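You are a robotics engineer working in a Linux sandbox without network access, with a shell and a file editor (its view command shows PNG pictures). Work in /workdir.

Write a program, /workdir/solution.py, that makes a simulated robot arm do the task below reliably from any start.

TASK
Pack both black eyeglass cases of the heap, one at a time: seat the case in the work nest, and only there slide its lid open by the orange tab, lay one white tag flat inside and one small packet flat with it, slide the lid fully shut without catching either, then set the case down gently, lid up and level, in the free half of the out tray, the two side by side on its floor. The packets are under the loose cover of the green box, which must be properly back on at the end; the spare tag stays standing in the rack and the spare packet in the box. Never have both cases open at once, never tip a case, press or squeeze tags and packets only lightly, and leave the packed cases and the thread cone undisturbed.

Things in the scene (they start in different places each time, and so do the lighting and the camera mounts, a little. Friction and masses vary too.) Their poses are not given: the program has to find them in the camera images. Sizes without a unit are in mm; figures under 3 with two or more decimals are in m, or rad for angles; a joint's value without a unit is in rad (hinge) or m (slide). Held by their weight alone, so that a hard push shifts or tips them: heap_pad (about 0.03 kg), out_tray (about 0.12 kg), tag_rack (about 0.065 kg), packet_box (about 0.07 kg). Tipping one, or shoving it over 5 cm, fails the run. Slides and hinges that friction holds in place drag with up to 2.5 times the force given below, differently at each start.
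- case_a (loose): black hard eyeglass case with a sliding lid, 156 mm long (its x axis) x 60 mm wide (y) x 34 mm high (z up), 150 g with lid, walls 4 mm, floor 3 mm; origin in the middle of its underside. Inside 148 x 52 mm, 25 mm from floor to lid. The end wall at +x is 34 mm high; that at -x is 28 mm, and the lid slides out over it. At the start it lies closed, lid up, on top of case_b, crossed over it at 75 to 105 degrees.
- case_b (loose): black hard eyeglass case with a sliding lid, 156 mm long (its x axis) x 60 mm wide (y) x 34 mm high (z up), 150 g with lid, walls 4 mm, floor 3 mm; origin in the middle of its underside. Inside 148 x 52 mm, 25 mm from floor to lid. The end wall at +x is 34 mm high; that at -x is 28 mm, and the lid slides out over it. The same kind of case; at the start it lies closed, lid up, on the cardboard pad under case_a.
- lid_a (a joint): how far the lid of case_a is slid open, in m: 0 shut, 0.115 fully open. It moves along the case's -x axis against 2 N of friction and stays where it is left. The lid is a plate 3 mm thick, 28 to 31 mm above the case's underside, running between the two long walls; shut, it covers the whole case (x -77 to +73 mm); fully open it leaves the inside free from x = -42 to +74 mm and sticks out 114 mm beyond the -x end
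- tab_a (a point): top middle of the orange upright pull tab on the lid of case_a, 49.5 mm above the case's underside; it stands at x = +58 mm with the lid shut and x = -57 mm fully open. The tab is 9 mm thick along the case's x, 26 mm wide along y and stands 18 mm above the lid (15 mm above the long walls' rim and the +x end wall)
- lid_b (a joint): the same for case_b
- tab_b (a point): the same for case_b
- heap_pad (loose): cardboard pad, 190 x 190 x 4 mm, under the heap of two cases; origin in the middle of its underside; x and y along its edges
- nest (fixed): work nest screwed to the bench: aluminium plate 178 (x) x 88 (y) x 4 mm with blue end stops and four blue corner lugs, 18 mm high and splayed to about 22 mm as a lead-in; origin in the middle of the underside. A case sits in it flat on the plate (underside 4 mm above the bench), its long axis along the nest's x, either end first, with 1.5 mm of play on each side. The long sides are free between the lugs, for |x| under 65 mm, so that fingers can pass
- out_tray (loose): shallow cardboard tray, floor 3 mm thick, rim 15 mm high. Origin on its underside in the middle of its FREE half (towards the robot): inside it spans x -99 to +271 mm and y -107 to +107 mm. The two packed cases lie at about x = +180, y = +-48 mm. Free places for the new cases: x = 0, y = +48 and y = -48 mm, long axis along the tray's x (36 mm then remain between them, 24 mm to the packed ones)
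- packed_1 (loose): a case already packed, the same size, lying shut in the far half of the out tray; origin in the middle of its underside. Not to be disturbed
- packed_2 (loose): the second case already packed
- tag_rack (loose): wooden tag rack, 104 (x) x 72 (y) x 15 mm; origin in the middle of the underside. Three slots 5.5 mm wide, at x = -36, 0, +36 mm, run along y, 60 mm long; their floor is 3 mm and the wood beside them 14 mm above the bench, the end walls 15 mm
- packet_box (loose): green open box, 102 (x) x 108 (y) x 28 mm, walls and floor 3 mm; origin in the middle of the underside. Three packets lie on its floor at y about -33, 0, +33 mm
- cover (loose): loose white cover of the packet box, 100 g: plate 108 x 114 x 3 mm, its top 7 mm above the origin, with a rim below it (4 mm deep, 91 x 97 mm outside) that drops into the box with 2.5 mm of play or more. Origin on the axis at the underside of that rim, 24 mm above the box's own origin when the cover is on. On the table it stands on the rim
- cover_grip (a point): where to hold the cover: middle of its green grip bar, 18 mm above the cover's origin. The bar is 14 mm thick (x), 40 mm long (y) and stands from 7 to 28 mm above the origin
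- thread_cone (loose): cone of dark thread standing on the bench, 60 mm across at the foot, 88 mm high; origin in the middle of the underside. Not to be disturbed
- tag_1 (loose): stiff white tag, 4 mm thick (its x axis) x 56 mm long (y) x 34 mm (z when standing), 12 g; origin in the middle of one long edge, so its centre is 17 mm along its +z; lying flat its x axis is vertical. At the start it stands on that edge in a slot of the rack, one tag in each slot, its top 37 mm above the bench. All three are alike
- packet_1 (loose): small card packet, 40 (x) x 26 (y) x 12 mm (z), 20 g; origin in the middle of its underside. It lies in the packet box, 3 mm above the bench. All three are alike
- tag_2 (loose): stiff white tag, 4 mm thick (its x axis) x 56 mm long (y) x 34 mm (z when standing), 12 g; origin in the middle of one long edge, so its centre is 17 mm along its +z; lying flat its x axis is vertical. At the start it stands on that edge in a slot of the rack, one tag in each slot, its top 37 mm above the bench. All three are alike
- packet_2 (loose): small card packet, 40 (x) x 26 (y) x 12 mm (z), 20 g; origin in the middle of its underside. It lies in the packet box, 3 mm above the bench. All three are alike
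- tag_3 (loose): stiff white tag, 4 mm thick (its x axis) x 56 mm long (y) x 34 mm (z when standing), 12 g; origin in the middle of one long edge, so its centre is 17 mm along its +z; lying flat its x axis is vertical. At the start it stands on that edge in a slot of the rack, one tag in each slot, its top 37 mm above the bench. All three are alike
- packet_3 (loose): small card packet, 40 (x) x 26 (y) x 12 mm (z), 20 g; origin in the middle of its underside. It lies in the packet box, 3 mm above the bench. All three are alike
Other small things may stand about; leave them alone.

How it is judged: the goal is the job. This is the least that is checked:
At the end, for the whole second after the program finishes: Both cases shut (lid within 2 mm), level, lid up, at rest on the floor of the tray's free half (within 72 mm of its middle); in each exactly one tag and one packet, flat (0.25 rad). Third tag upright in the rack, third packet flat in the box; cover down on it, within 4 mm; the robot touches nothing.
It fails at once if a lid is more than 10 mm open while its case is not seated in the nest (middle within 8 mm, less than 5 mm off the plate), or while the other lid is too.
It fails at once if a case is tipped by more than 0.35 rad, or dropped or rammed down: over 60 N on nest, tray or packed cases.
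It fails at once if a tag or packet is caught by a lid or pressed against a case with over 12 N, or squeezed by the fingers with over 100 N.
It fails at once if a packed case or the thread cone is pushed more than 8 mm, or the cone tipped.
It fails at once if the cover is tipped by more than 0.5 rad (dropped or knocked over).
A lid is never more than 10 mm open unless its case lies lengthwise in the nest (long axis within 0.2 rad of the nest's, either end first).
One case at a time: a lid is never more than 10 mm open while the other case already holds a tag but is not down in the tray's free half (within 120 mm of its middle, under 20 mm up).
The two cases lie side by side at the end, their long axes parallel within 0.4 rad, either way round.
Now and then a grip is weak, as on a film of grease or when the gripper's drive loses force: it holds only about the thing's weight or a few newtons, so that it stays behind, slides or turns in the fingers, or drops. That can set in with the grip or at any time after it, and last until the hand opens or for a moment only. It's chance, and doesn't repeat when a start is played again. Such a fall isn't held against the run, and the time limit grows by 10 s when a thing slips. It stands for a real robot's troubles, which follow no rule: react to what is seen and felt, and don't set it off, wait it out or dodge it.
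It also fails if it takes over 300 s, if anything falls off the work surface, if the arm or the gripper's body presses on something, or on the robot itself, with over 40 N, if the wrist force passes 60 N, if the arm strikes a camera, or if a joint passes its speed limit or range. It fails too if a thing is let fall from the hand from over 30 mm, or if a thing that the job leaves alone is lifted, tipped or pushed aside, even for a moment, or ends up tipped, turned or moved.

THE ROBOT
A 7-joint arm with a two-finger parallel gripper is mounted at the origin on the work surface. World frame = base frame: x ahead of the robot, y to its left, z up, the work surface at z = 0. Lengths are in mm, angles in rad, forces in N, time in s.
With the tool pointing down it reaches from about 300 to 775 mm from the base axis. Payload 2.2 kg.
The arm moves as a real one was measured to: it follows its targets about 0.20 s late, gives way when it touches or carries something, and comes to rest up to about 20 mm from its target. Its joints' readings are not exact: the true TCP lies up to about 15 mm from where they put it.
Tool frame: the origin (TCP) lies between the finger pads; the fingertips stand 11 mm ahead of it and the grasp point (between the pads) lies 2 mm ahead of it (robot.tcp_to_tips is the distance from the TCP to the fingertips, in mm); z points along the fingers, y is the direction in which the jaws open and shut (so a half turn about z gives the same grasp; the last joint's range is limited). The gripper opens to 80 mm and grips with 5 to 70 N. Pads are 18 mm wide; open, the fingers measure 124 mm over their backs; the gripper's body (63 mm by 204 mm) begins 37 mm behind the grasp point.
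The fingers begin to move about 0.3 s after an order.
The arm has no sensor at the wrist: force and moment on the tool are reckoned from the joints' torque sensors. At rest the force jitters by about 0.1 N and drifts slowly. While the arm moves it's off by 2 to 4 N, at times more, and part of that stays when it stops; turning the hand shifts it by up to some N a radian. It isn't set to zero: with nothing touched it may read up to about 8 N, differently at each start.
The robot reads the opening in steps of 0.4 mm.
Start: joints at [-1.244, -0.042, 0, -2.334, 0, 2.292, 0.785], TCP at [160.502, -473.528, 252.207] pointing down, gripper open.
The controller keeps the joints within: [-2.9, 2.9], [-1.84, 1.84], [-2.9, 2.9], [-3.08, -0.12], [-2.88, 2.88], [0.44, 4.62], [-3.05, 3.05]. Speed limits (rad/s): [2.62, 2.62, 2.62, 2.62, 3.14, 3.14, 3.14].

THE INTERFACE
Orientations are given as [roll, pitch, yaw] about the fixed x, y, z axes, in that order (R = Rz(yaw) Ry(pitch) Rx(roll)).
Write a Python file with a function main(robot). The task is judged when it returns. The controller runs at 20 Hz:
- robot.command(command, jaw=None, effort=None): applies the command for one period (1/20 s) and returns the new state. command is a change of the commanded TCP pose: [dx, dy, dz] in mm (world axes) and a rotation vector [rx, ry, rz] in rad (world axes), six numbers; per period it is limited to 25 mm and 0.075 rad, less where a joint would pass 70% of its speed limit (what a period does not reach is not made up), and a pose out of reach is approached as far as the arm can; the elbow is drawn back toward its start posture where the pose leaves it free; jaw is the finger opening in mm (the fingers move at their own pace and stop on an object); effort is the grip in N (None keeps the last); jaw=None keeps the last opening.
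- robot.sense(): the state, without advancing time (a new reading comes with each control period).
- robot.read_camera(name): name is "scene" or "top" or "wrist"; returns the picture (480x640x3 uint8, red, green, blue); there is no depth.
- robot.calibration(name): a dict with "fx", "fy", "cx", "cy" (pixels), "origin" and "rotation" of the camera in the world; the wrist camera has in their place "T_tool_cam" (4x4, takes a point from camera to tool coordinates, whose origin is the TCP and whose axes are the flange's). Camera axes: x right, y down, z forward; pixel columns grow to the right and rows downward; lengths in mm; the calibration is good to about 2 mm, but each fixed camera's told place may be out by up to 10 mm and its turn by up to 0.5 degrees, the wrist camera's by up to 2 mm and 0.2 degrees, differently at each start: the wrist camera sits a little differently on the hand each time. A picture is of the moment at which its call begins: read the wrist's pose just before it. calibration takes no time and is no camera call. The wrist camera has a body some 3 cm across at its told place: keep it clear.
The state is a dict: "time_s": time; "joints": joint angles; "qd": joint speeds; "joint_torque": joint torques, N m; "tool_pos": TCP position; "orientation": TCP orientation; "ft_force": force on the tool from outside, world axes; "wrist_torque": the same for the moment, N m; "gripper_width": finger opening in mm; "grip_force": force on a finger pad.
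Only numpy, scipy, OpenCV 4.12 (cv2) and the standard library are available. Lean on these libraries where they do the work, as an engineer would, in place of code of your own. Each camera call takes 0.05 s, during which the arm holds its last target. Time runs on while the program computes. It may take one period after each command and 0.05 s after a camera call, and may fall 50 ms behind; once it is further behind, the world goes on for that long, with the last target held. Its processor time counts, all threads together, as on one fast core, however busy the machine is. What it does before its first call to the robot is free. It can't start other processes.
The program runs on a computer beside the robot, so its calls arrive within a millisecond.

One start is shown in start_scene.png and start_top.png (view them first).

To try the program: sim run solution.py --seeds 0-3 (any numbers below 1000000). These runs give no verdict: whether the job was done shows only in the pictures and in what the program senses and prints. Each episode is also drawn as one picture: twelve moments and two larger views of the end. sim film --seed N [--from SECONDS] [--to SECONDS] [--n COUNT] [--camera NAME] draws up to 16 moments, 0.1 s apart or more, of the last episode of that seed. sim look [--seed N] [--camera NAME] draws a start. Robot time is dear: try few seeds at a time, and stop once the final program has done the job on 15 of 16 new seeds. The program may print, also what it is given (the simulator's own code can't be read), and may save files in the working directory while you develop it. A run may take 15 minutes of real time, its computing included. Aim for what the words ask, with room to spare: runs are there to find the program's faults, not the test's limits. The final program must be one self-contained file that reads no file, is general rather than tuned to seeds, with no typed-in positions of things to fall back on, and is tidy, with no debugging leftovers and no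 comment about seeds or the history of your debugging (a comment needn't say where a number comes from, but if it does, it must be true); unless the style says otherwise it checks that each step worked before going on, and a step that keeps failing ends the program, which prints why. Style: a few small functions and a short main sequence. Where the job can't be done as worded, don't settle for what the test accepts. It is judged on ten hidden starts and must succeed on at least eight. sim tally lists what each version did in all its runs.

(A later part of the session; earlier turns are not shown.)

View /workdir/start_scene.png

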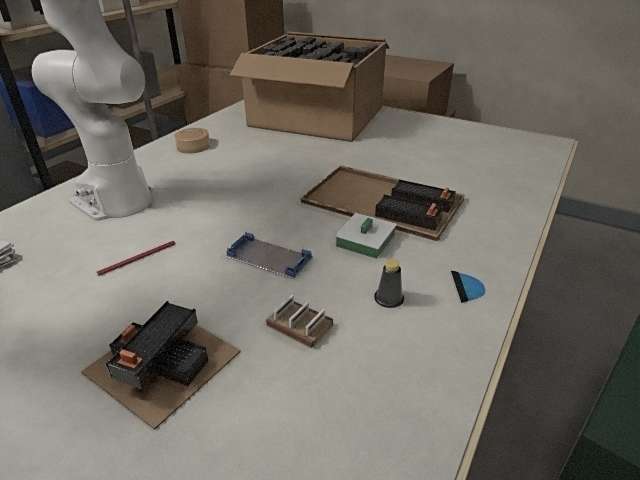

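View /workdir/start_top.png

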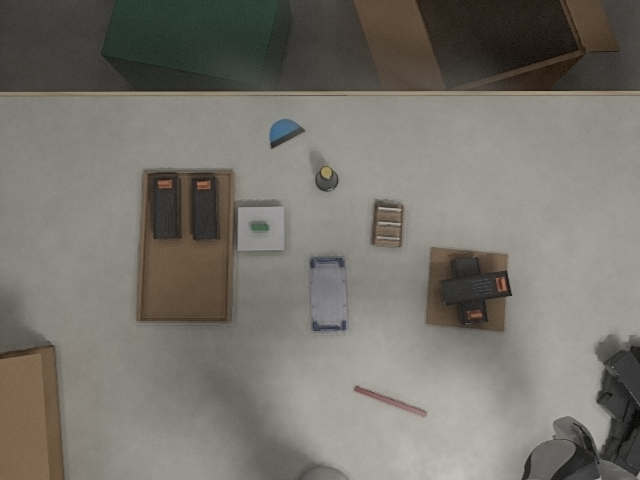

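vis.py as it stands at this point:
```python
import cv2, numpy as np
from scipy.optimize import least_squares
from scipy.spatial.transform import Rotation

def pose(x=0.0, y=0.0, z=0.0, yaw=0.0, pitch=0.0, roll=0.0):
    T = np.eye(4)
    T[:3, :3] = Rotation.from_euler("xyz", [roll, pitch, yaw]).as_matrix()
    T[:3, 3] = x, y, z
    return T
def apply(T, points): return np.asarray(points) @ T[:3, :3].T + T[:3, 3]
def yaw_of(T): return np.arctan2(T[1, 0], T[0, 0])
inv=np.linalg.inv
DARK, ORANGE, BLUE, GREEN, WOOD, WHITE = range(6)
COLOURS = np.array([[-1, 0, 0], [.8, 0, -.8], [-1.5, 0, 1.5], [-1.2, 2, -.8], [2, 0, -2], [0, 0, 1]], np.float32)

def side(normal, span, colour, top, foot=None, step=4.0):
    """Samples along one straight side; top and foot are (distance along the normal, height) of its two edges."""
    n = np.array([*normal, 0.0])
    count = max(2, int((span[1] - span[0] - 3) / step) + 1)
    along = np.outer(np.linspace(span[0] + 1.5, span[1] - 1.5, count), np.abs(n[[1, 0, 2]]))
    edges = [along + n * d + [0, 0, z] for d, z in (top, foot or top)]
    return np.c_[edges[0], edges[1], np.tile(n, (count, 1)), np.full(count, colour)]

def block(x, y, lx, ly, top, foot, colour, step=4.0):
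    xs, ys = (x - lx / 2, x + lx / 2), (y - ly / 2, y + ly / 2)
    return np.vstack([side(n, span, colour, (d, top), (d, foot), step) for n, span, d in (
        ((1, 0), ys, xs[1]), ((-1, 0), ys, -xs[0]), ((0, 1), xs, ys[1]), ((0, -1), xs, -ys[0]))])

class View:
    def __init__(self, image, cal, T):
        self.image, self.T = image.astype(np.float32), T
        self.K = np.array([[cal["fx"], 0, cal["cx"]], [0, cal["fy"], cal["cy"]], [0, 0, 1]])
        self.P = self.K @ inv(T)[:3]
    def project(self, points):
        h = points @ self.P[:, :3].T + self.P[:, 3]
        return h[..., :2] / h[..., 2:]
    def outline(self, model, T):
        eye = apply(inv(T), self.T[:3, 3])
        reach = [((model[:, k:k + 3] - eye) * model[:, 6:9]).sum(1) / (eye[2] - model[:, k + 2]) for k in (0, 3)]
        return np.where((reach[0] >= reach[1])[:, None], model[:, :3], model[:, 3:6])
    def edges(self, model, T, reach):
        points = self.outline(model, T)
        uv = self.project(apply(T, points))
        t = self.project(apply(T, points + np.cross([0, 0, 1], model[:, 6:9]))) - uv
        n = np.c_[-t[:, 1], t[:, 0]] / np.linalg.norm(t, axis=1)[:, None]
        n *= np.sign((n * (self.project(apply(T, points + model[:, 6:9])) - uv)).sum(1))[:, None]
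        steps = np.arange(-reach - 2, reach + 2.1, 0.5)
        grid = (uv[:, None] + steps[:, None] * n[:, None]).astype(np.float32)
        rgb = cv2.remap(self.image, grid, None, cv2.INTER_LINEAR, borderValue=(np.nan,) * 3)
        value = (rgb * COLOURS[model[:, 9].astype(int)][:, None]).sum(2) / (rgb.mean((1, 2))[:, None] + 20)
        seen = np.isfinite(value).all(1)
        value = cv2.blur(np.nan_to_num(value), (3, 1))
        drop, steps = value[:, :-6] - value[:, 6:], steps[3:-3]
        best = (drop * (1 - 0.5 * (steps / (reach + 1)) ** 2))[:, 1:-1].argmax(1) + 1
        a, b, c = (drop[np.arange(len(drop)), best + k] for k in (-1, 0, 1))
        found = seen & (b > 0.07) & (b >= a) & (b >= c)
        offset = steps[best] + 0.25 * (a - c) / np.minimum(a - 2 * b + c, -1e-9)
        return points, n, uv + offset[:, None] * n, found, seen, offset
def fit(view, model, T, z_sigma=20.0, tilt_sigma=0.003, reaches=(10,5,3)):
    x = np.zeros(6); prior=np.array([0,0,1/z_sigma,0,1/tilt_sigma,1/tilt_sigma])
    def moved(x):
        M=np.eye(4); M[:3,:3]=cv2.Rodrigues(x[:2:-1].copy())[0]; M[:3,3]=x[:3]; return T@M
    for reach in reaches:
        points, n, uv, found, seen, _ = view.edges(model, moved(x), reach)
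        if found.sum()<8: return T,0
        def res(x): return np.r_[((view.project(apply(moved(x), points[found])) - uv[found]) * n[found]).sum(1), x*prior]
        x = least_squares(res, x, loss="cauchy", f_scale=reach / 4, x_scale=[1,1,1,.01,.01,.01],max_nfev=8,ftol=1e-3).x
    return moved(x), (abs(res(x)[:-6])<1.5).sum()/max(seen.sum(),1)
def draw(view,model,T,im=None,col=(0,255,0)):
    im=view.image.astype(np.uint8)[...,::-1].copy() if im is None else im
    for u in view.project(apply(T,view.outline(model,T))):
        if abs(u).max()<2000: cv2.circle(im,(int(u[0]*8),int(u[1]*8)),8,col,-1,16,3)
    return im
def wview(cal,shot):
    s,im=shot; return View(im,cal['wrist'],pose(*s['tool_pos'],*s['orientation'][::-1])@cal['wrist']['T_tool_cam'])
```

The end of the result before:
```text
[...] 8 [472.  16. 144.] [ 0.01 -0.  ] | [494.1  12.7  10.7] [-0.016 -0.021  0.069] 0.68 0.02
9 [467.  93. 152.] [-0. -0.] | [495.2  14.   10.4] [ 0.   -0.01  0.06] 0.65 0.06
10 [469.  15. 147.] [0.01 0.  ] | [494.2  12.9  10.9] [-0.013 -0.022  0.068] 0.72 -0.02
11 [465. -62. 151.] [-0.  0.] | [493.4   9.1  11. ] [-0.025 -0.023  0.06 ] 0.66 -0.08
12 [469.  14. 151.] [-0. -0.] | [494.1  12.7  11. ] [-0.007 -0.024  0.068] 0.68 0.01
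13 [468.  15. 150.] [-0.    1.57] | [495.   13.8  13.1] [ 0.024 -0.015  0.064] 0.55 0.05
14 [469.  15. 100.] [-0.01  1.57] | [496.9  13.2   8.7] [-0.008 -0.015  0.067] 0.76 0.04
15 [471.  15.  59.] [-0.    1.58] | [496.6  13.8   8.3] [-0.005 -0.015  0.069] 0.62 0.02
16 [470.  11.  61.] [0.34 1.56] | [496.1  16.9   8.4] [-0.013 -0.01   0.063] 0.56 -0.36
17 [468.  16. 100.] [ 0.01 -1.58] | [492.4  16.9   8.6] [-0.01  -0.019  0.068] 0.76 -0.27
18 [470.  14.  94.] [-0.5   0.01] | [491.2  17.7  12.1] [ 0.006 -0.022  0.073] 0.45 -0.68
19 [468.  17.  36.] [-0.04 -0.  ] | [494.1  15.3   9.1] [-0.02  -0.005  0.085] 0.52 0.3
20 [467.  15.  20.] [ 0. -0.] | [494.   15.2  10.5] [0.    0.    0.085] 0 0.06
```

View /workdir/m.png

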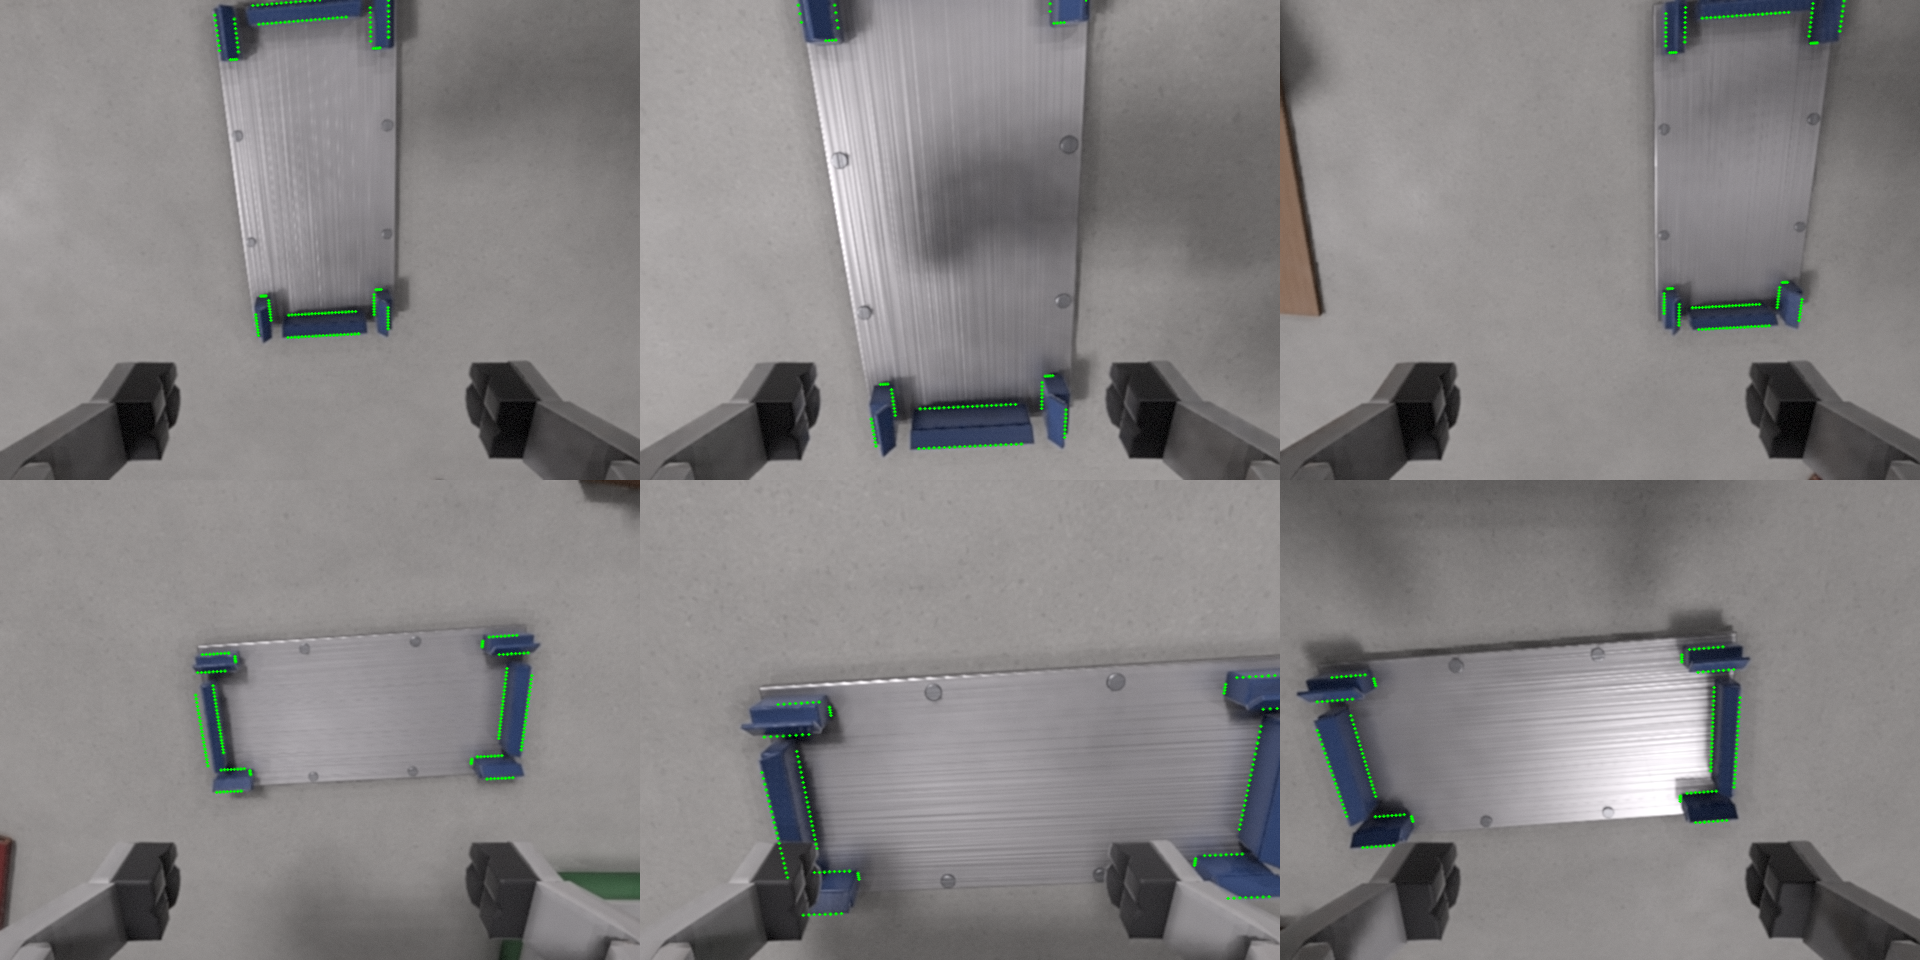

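```bash
cd /workdir; cat >> an6.py <<'E'
def zoom(i,x,y):
    v=V[i];T,q=fit(v,nest(p),Ts[i],tilt_sigma=.02);im=cv2.resize(s[i][1][y:y+120,x:x+160,::-1],None,fx=4,fy=4,interpolation=cv2.INTER_CUBIC)
    pts,n,uv,f,_,_=v.edges(nest(p),T,3)
    for u,w,k in zip(v.project(apply(T,pts)),uv,f):
        cv2.circle(im,tuple(((u-[x,y]+.5)*4).astype(int)),2,(0,255,0),-1)
        if k:cv2.circle(im,tuple(((w-[x,y]+.5)*4).astype(int)),2,(0,0,255),-1)
    return im
I=[zoom(0,200,0),zoom(0,245,260),zoom(2,215,360),zoom(14,140,170),zoom(14,480,150),zoom(17,10,170),zoom(14,150,280),zoom(14,470,270),zoom(17,40,270)]
cv2.imwrite('m.png',np.vstack([np.hstack(I[i:i+3]) for i in (0,3,6)]))
# straightness
c1,t1,l1,s1=pickle.load(open('d/p1.pk','rb'))
def line(im,a,b,col):
    a,b=np.array(a,float),np.array(b,float);d=(b-a)/np.linalg.norm(b-a);n=np.array([-d[1],d[0]]);u=np.linspace(0,1,100);st=np.arange(-7,7.1,.25)
    g=(a+np.outer(u,b-a))[:,None]+st[:,None]*n
    v=cv2.remap(im.astype(np.float32),g.astype(np.float32),None,1)@np.array(col);v=cv2.blur(v,(3,3));e=st[2:-2][abs(v[:,4:]-v[:,:-4]).argmax(1)]
    print(np.polyfit(u*2-1,e,2),np.median(e.reshape(10,10),1))
line(s1[15][1],(88,3),(147,280),[1,0,-1]);line(s1[15][1],(603,3),(560,262),[1,0,-1]);line(s1[11][1],(50,173),(455,29),[1,0,0]);line(t1,(3,87),(636,88),[1,0,0])
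E
python3 an6.py | tail -4
```

View /workdir/m.png

```text
[ 0.126 -0.123  1.31 ] [1.5  1.5  1.5  1.25 1.5  1.5  1.25 1.   1.25 1.5 ]
[-0.147  0.719 -0.733] [-1.75  -1.25  -1.    -1.    -0.75  -0.5   -0.75  -0.25  -0.375 -0.125]
[-0.386 -1.023 -1.489] [-0.75  -1.125 -1.375 -1.125 -0.625 -1.375 -2.    -2.5   -2.5   -2.5  ]
[ 0.607 -1.508 -1.571] [-0.5  -0.75 -0.75 -1.   -1.25 -2.   -2.   -2.25 -2.25 -2.5 ]
```

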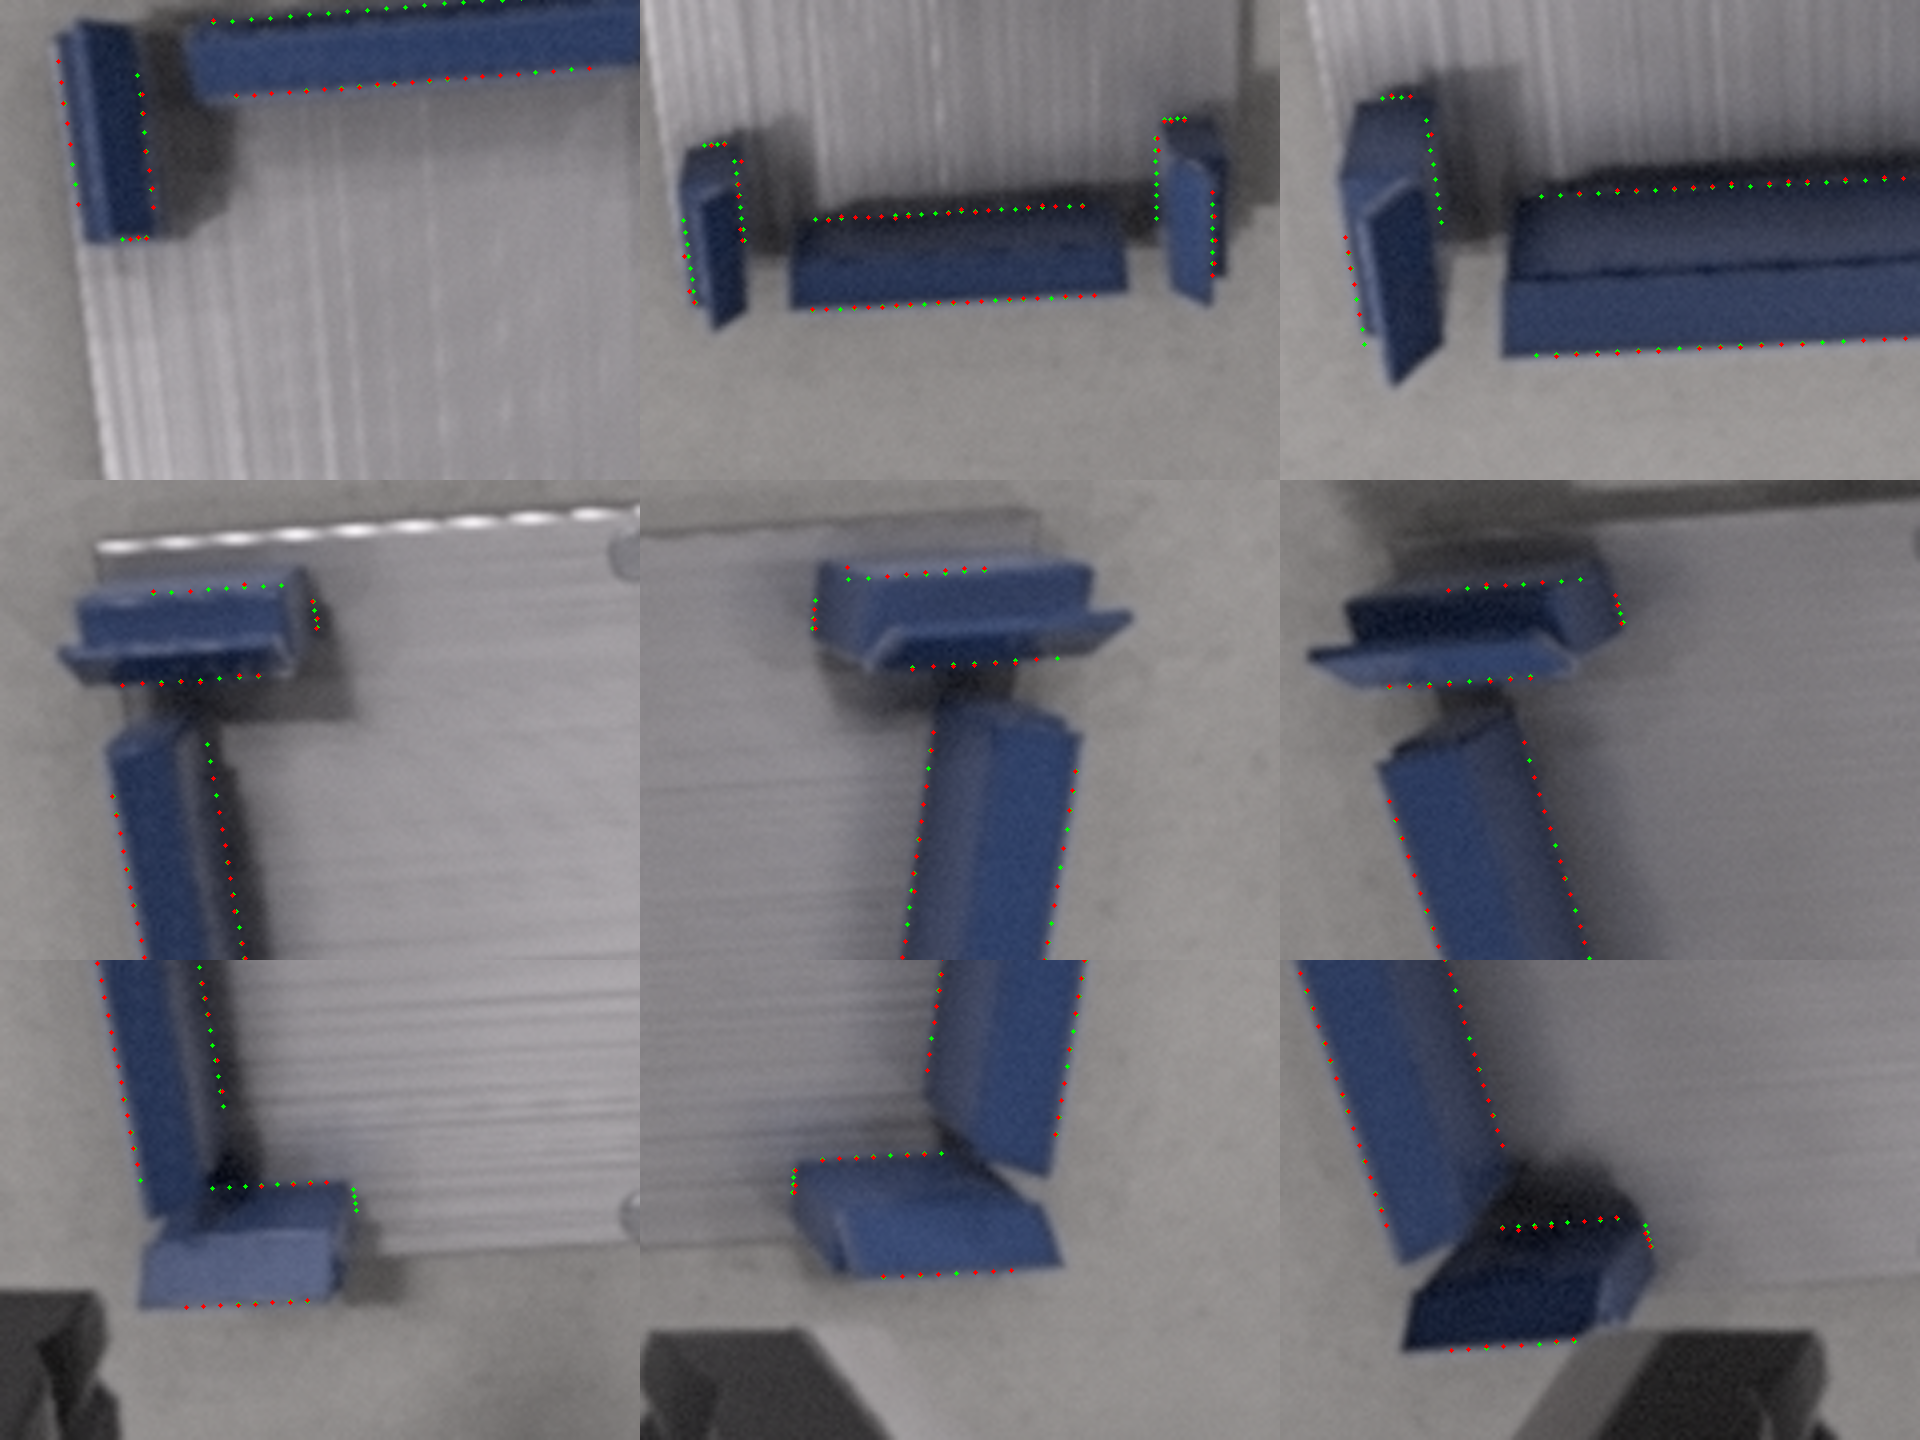

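```bash
cd /workdir; cat > p3.py <<'E'
import pickle,os,glob
def main(r):
    cal={n:r.calibration(n) for n in ('top','scene','wrist')}
    s=r.sense(); w=r.read_camera('wrist'); t=r.read_camera('top')
    pickle.dump((cal,t,(s,w)),open('d/s_%d.pk'%(cal['top']['fx']*1000),'wb'))
E
sim run p3.py --seeds 0-11 | grep -c ran
python3 - <<'E'
import re
s=open('vis.py').read()
s=s.replace("best = (drop * (1 - 0.5 * (steps / (reach + 1)) ** 2))[:, 1:-1].argmax(1) + 1","peak = (drop[:, 1:-1] >= drop[:, :-2]) & (drop[:, 1:-1] >= drop[:, 2:])\n        best = (peak * (drop * (1 - 0.5 * (steps / (reach + 1)) ** 2))[:, 1:-1]).argmax(1) + 1")
open('vis.py','w').write(s)
E
cat > an7.py <<'E'
import pickle,glob
from vis import *
np.set_printoptions(precision=3,suppress=True,linewidth=160)
def tips(w):
    m=[]
    for b in (1,-1):
        m+=[side((1,0),sorted((b*(w/2),b*(w/2+7.5))),DARK,(8.75,-11),step=.6),side((0,-b),(1,8),DARK,(-w/2,-11),step=1),side((0,-b),(-8,-1),DARK,(-w/2,-11),step=1)]
    return np.vstack(m)
I=[]
def go(c,s,im):
    v=View(im,c['wrist'],pose(roll=np.pi)@c['wrist']['T_tool_cam']);m=tips(80)
    T,q=fit(v,m,np.eye(4),z_sigma=5,tilt_sigma=1e-4,reaches=(14,6,3));print(T[:3,3],round(yaw_of(T),4),round(q,2),s['gripper_width'],c['wrist']['T_tool_cam'][:3,3],round(c['wrist']['fx']))
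    d=draw(v,m,T);I.append(cv2.resize(np.hstack([d[340:460,110:230],d[340:460,420:540]]),None,fx=2.6,fy=2.6));return T[:3,3]
R=[]
for f in glob.glob('d/s_*.pk'):
    c,t,(s,w)=pickle.load(open(f,'rb'));R.append(go(c,s,w))
print(np.mean(R,0),np.std(R,0))
c,t,l,s=pickle.load(open('d/p2.pk','rb'))
for i in (0,13,17):go(c,*s[i])
cv2.imwrite('m.png',np.vstack([np.hstack(I[i:i+3]) for i in range(0,15,3)]))
E
python3 an7.py
```

View /workdir/m.png

```text
12
[-4.071 -0.681 -2.442] 0.0545 0.53 80.67399999999999 [ 73.446  -1.952 -81.68 ] 405
[-4.071 -0.681 -2.442] [0. 0. 0.]
[0. 0. 0.] 0.0 0 79.902 [ 73.445  -1.956 -81.689] 405
[0. 0. 0.] 0.0 0 79.902 [ 73.445  -1.956 -81.689] 405
[0. 0. 0.] 0.0 0 79.902 [ 73.445  -1.956 -81.689] 405
Traceback (most recent call last):
  File "/workdir/an7.py", line 20, in <module>
    cv2.imwrite('m.png',np.vstack([np.hstack(I[i:i+3]) for i in range(0,15,3)]))
                                   ~~~~~~~~~^^^^^^^^^^
ValueError: need at least one array to concatenate
```

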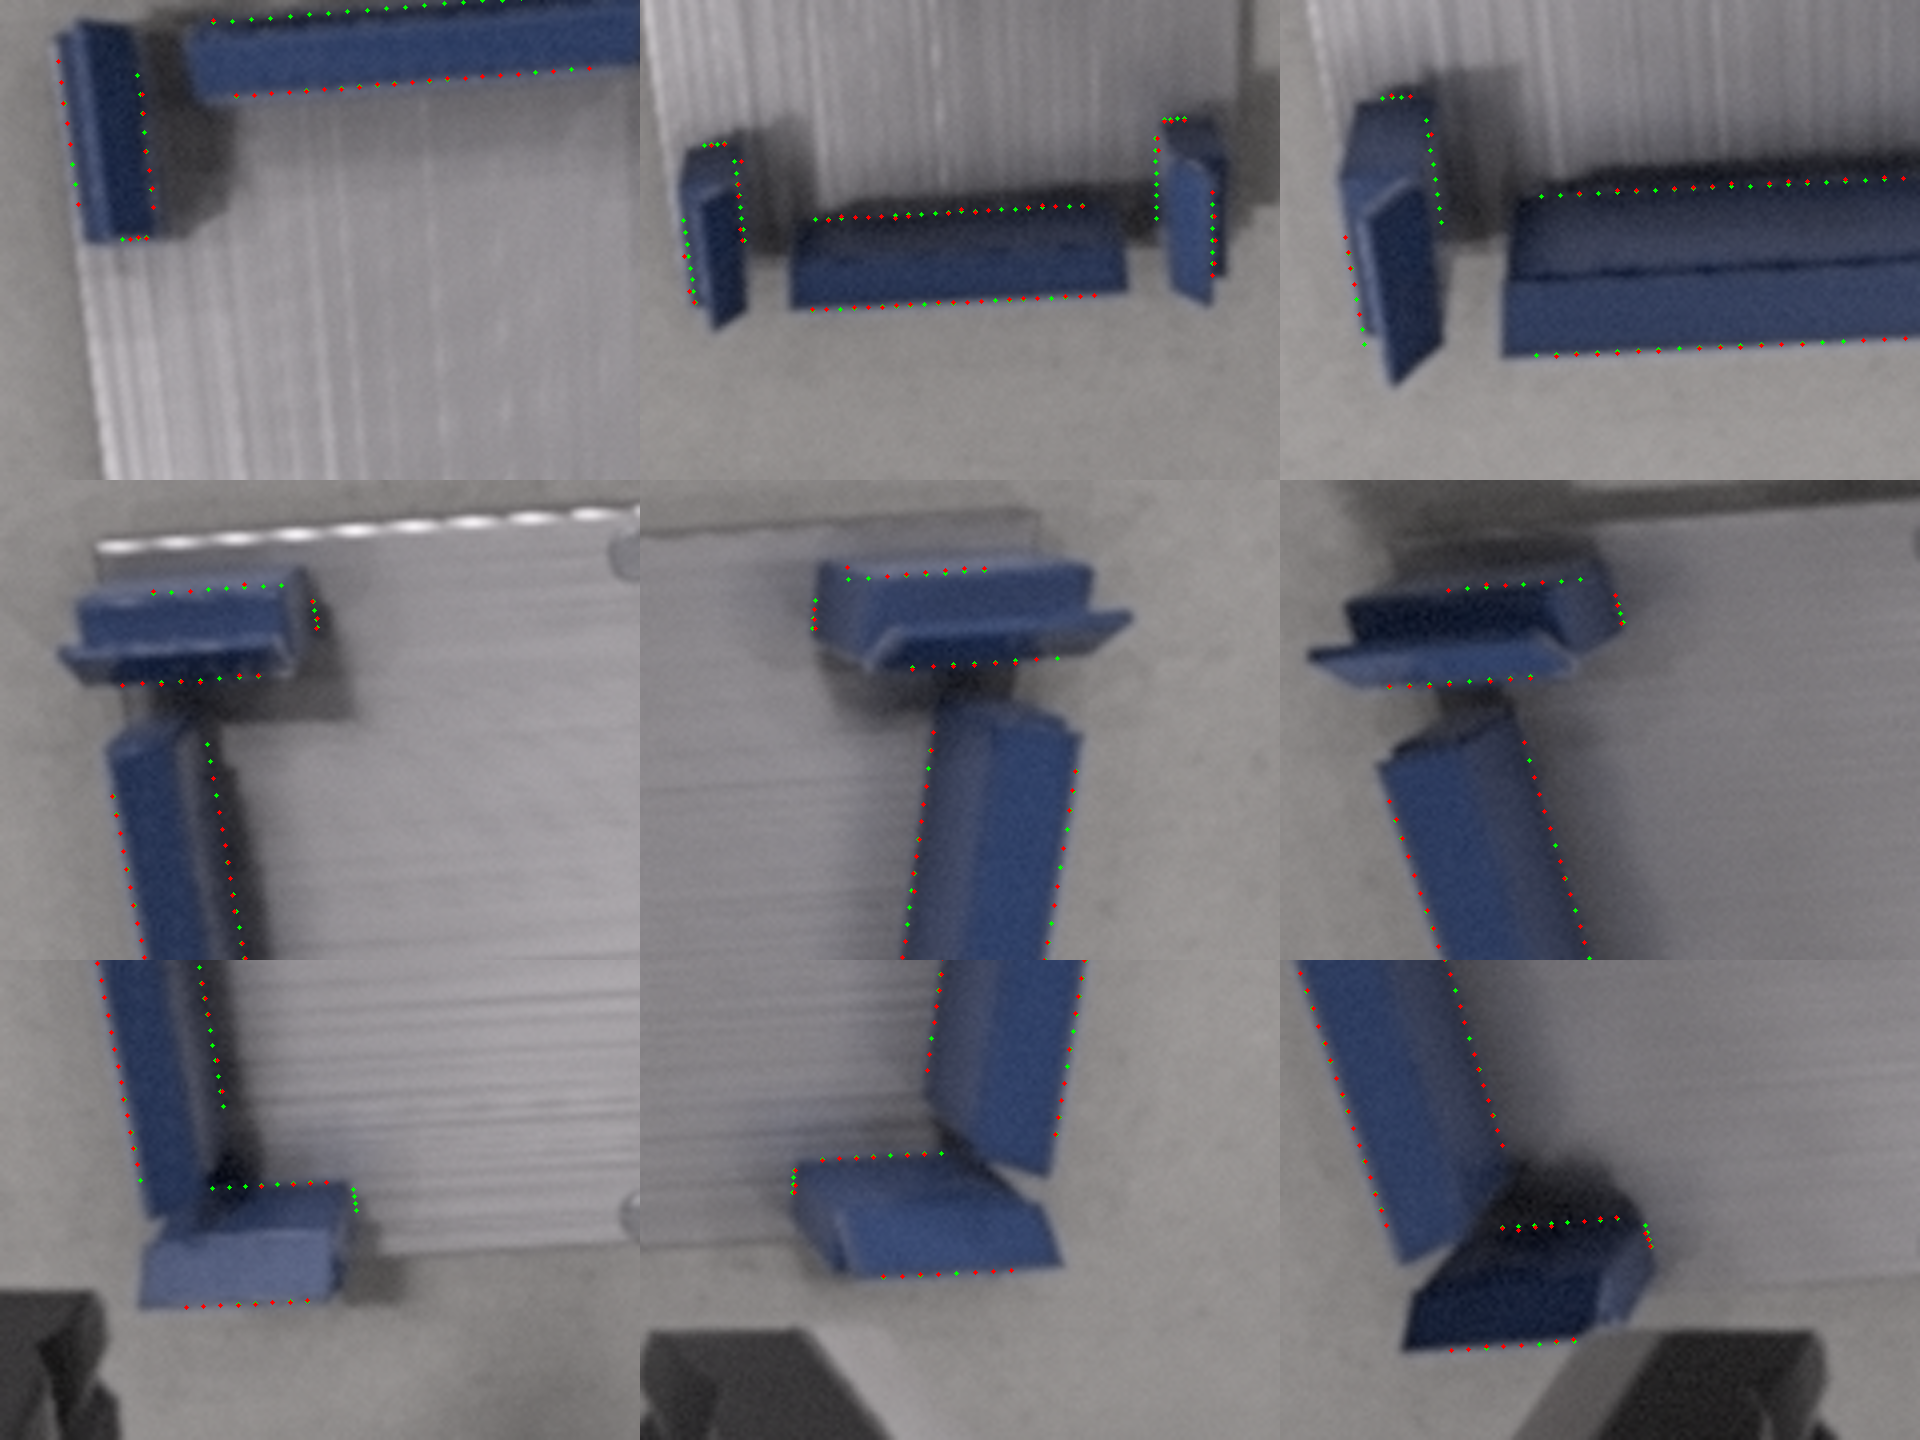

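```bash
cd /workdir; rm d/s_*; sed -i "s/cal\['top'\]\['fx'\]\*1000/int(t.sum())/" p3.py; sim run p3.py --seeds 0-11 | grep -c ran; sed -i 's/v,m,np.eye(4)/v,m,pose(-4,-2,0)/; s/reaches=(14,6,3)/reaches=(10,6,3)/' an7.py; python3 an7.py; python3 -c "
import pickle,glob
for f in glob.glob('d/s_*.pk'):
    c=pickle.load(open(f,'rb'))[0];print(c['top']['origin'].round(),c['wrist']['cx'],c['wrist']['cy'],c['wrist']['T_tool_cam'][:3,2])"
```

View /workdir/m.png

```text
12
[-2.881 -0.961  2.377] -0.0051 0.81 80.67399999999999 [ 73.448  -1.952 -81.682] 405
[-2.547 -1.1    2.032] -0.0031 0.83 80.67399999999999 [ 73.442  -1.955 -81.683] 405
[-3.384 -0.25   2.071] 0.0 0.81 80.67399999999999 [ 73.445  -1.955 -81.686] 405
[-3.925 -1.853  1.849] -0.0044 0.83 80.67399999999999 [ 73.449  -1.952 -81.682] 405
[-3.857 -0.32   0.839] 0.0006 0.81 80.67399999999999 [ 73.445  -1.955 -81.687] 405
[-2.401 -2.449  2.514] -0.0014 0.83 80.67399999999999 [ 73.447  -1.953 -81.686] 405
[-2.44  -2.211  3.306] -0.0001 0.83 80.67399999999999 [ 73.445  -1.955 -81.686] 405
[-4.09  -2.187  1.206] -0.0076 0.86 80.67399999999999 [ 73.446  -1.952 -81.68 ] 405
[-3.502 -2.443  2.359] -0.0009 0.81 80.67399999999999 [ 73.445  -1.956 -81.689] 405
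[-1.198 -2.246  0.702] -0.0071 0.78 80.67399999999999 [ 73.449  -1.952 -81.684] 405
[-2.133 -1.732  0.154] -0.0031 0.89 80.67399999999999 [ 73.443  -1.955 -81.685] 405
[-2.361 -1.803  2.383] -0.0042 0.83 80.67399999999999 [ 73.446  -1.954 -81.686] 405
[-2.893 -1.63   1.816] [0.834 0.753 0.87 ]
[-3.984 -2.391  1.72 ] -0.0013 0.81 79.902 [ 73.445  -1.956 -81.689] 405
[-3.98  -2.416  1.691] -0.0011 0.81 79.902 [ 73.445  -1.956 -81.689] 405
[-4.024 -2.364  1.667] -0.001 0.81 79.902 [ 73.445  -1.956 -81.689] 405
[ 497.    4. 1231.] 306.8940230887855 238.6594895470224 [-3.43134046e-01  3.76009776e-04  9.39286370e-01]
[ 458.  -13. 1217.] 306.8940230887855 238.6594895470224 [-3.43134046e-01  3.76009776e-04  9.39286370e-01]
[ 4.630e+02 -1.000e+00  1.232e+03] 306.8940230887855 238.6594895470224 [-3.43134046e-01  3.76009776e-04  9.39286370e-01]
[ 478.   14. 1241.] 306.8940230887855 238.6594895470224 [-3.43134046e-01  3.76009776e-04  9.39286370e-01]
[ 502.  -15. 1243.] 306.8940230887855 238.6594895470224 [-3.43134046e-01  3.76009776e-04  9.39286370e-01]
[ 4.780e+02 -1.000e+00  1.238e+03] 306.8940230887855 238.6594895470224 [-3.43134046e-01  3.76009776e-04  9.39286370e-01]
[ 500.  -16. 1227.] 306.8940230887855 238.6594895470224 [-3.43134046e-01  3.76009776e-04  9.39286370e-01]
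[ 469.  -11. 1244.] 306.8940230887855 238.6594895470224 [-3.43134046e-01  3.76009776e-04  9.39286370e-01]
[ 485.  -13. 1214.] 306.8940230887855 238.6594895470224 [-3.43134046e-01  3.76009776e-04  9.39286370e-01]
[ 475.    9. 1222.] 306.8940230887855 238.6594895470224 [-3.43134046e-01  3.76009776e-04  9.39286370e-01]
[ 464.  -15. 1233.] 306.8940230887855 238.6594895470224 [-3.43134046e-01  3.76009776e-04  9.39286370e-01]
[ 490.   -3. 1242.] 306.8940230887855 238.6594895470224 [-3.43134046e-01  3.76009776e-04  9.39286370e-01]
```

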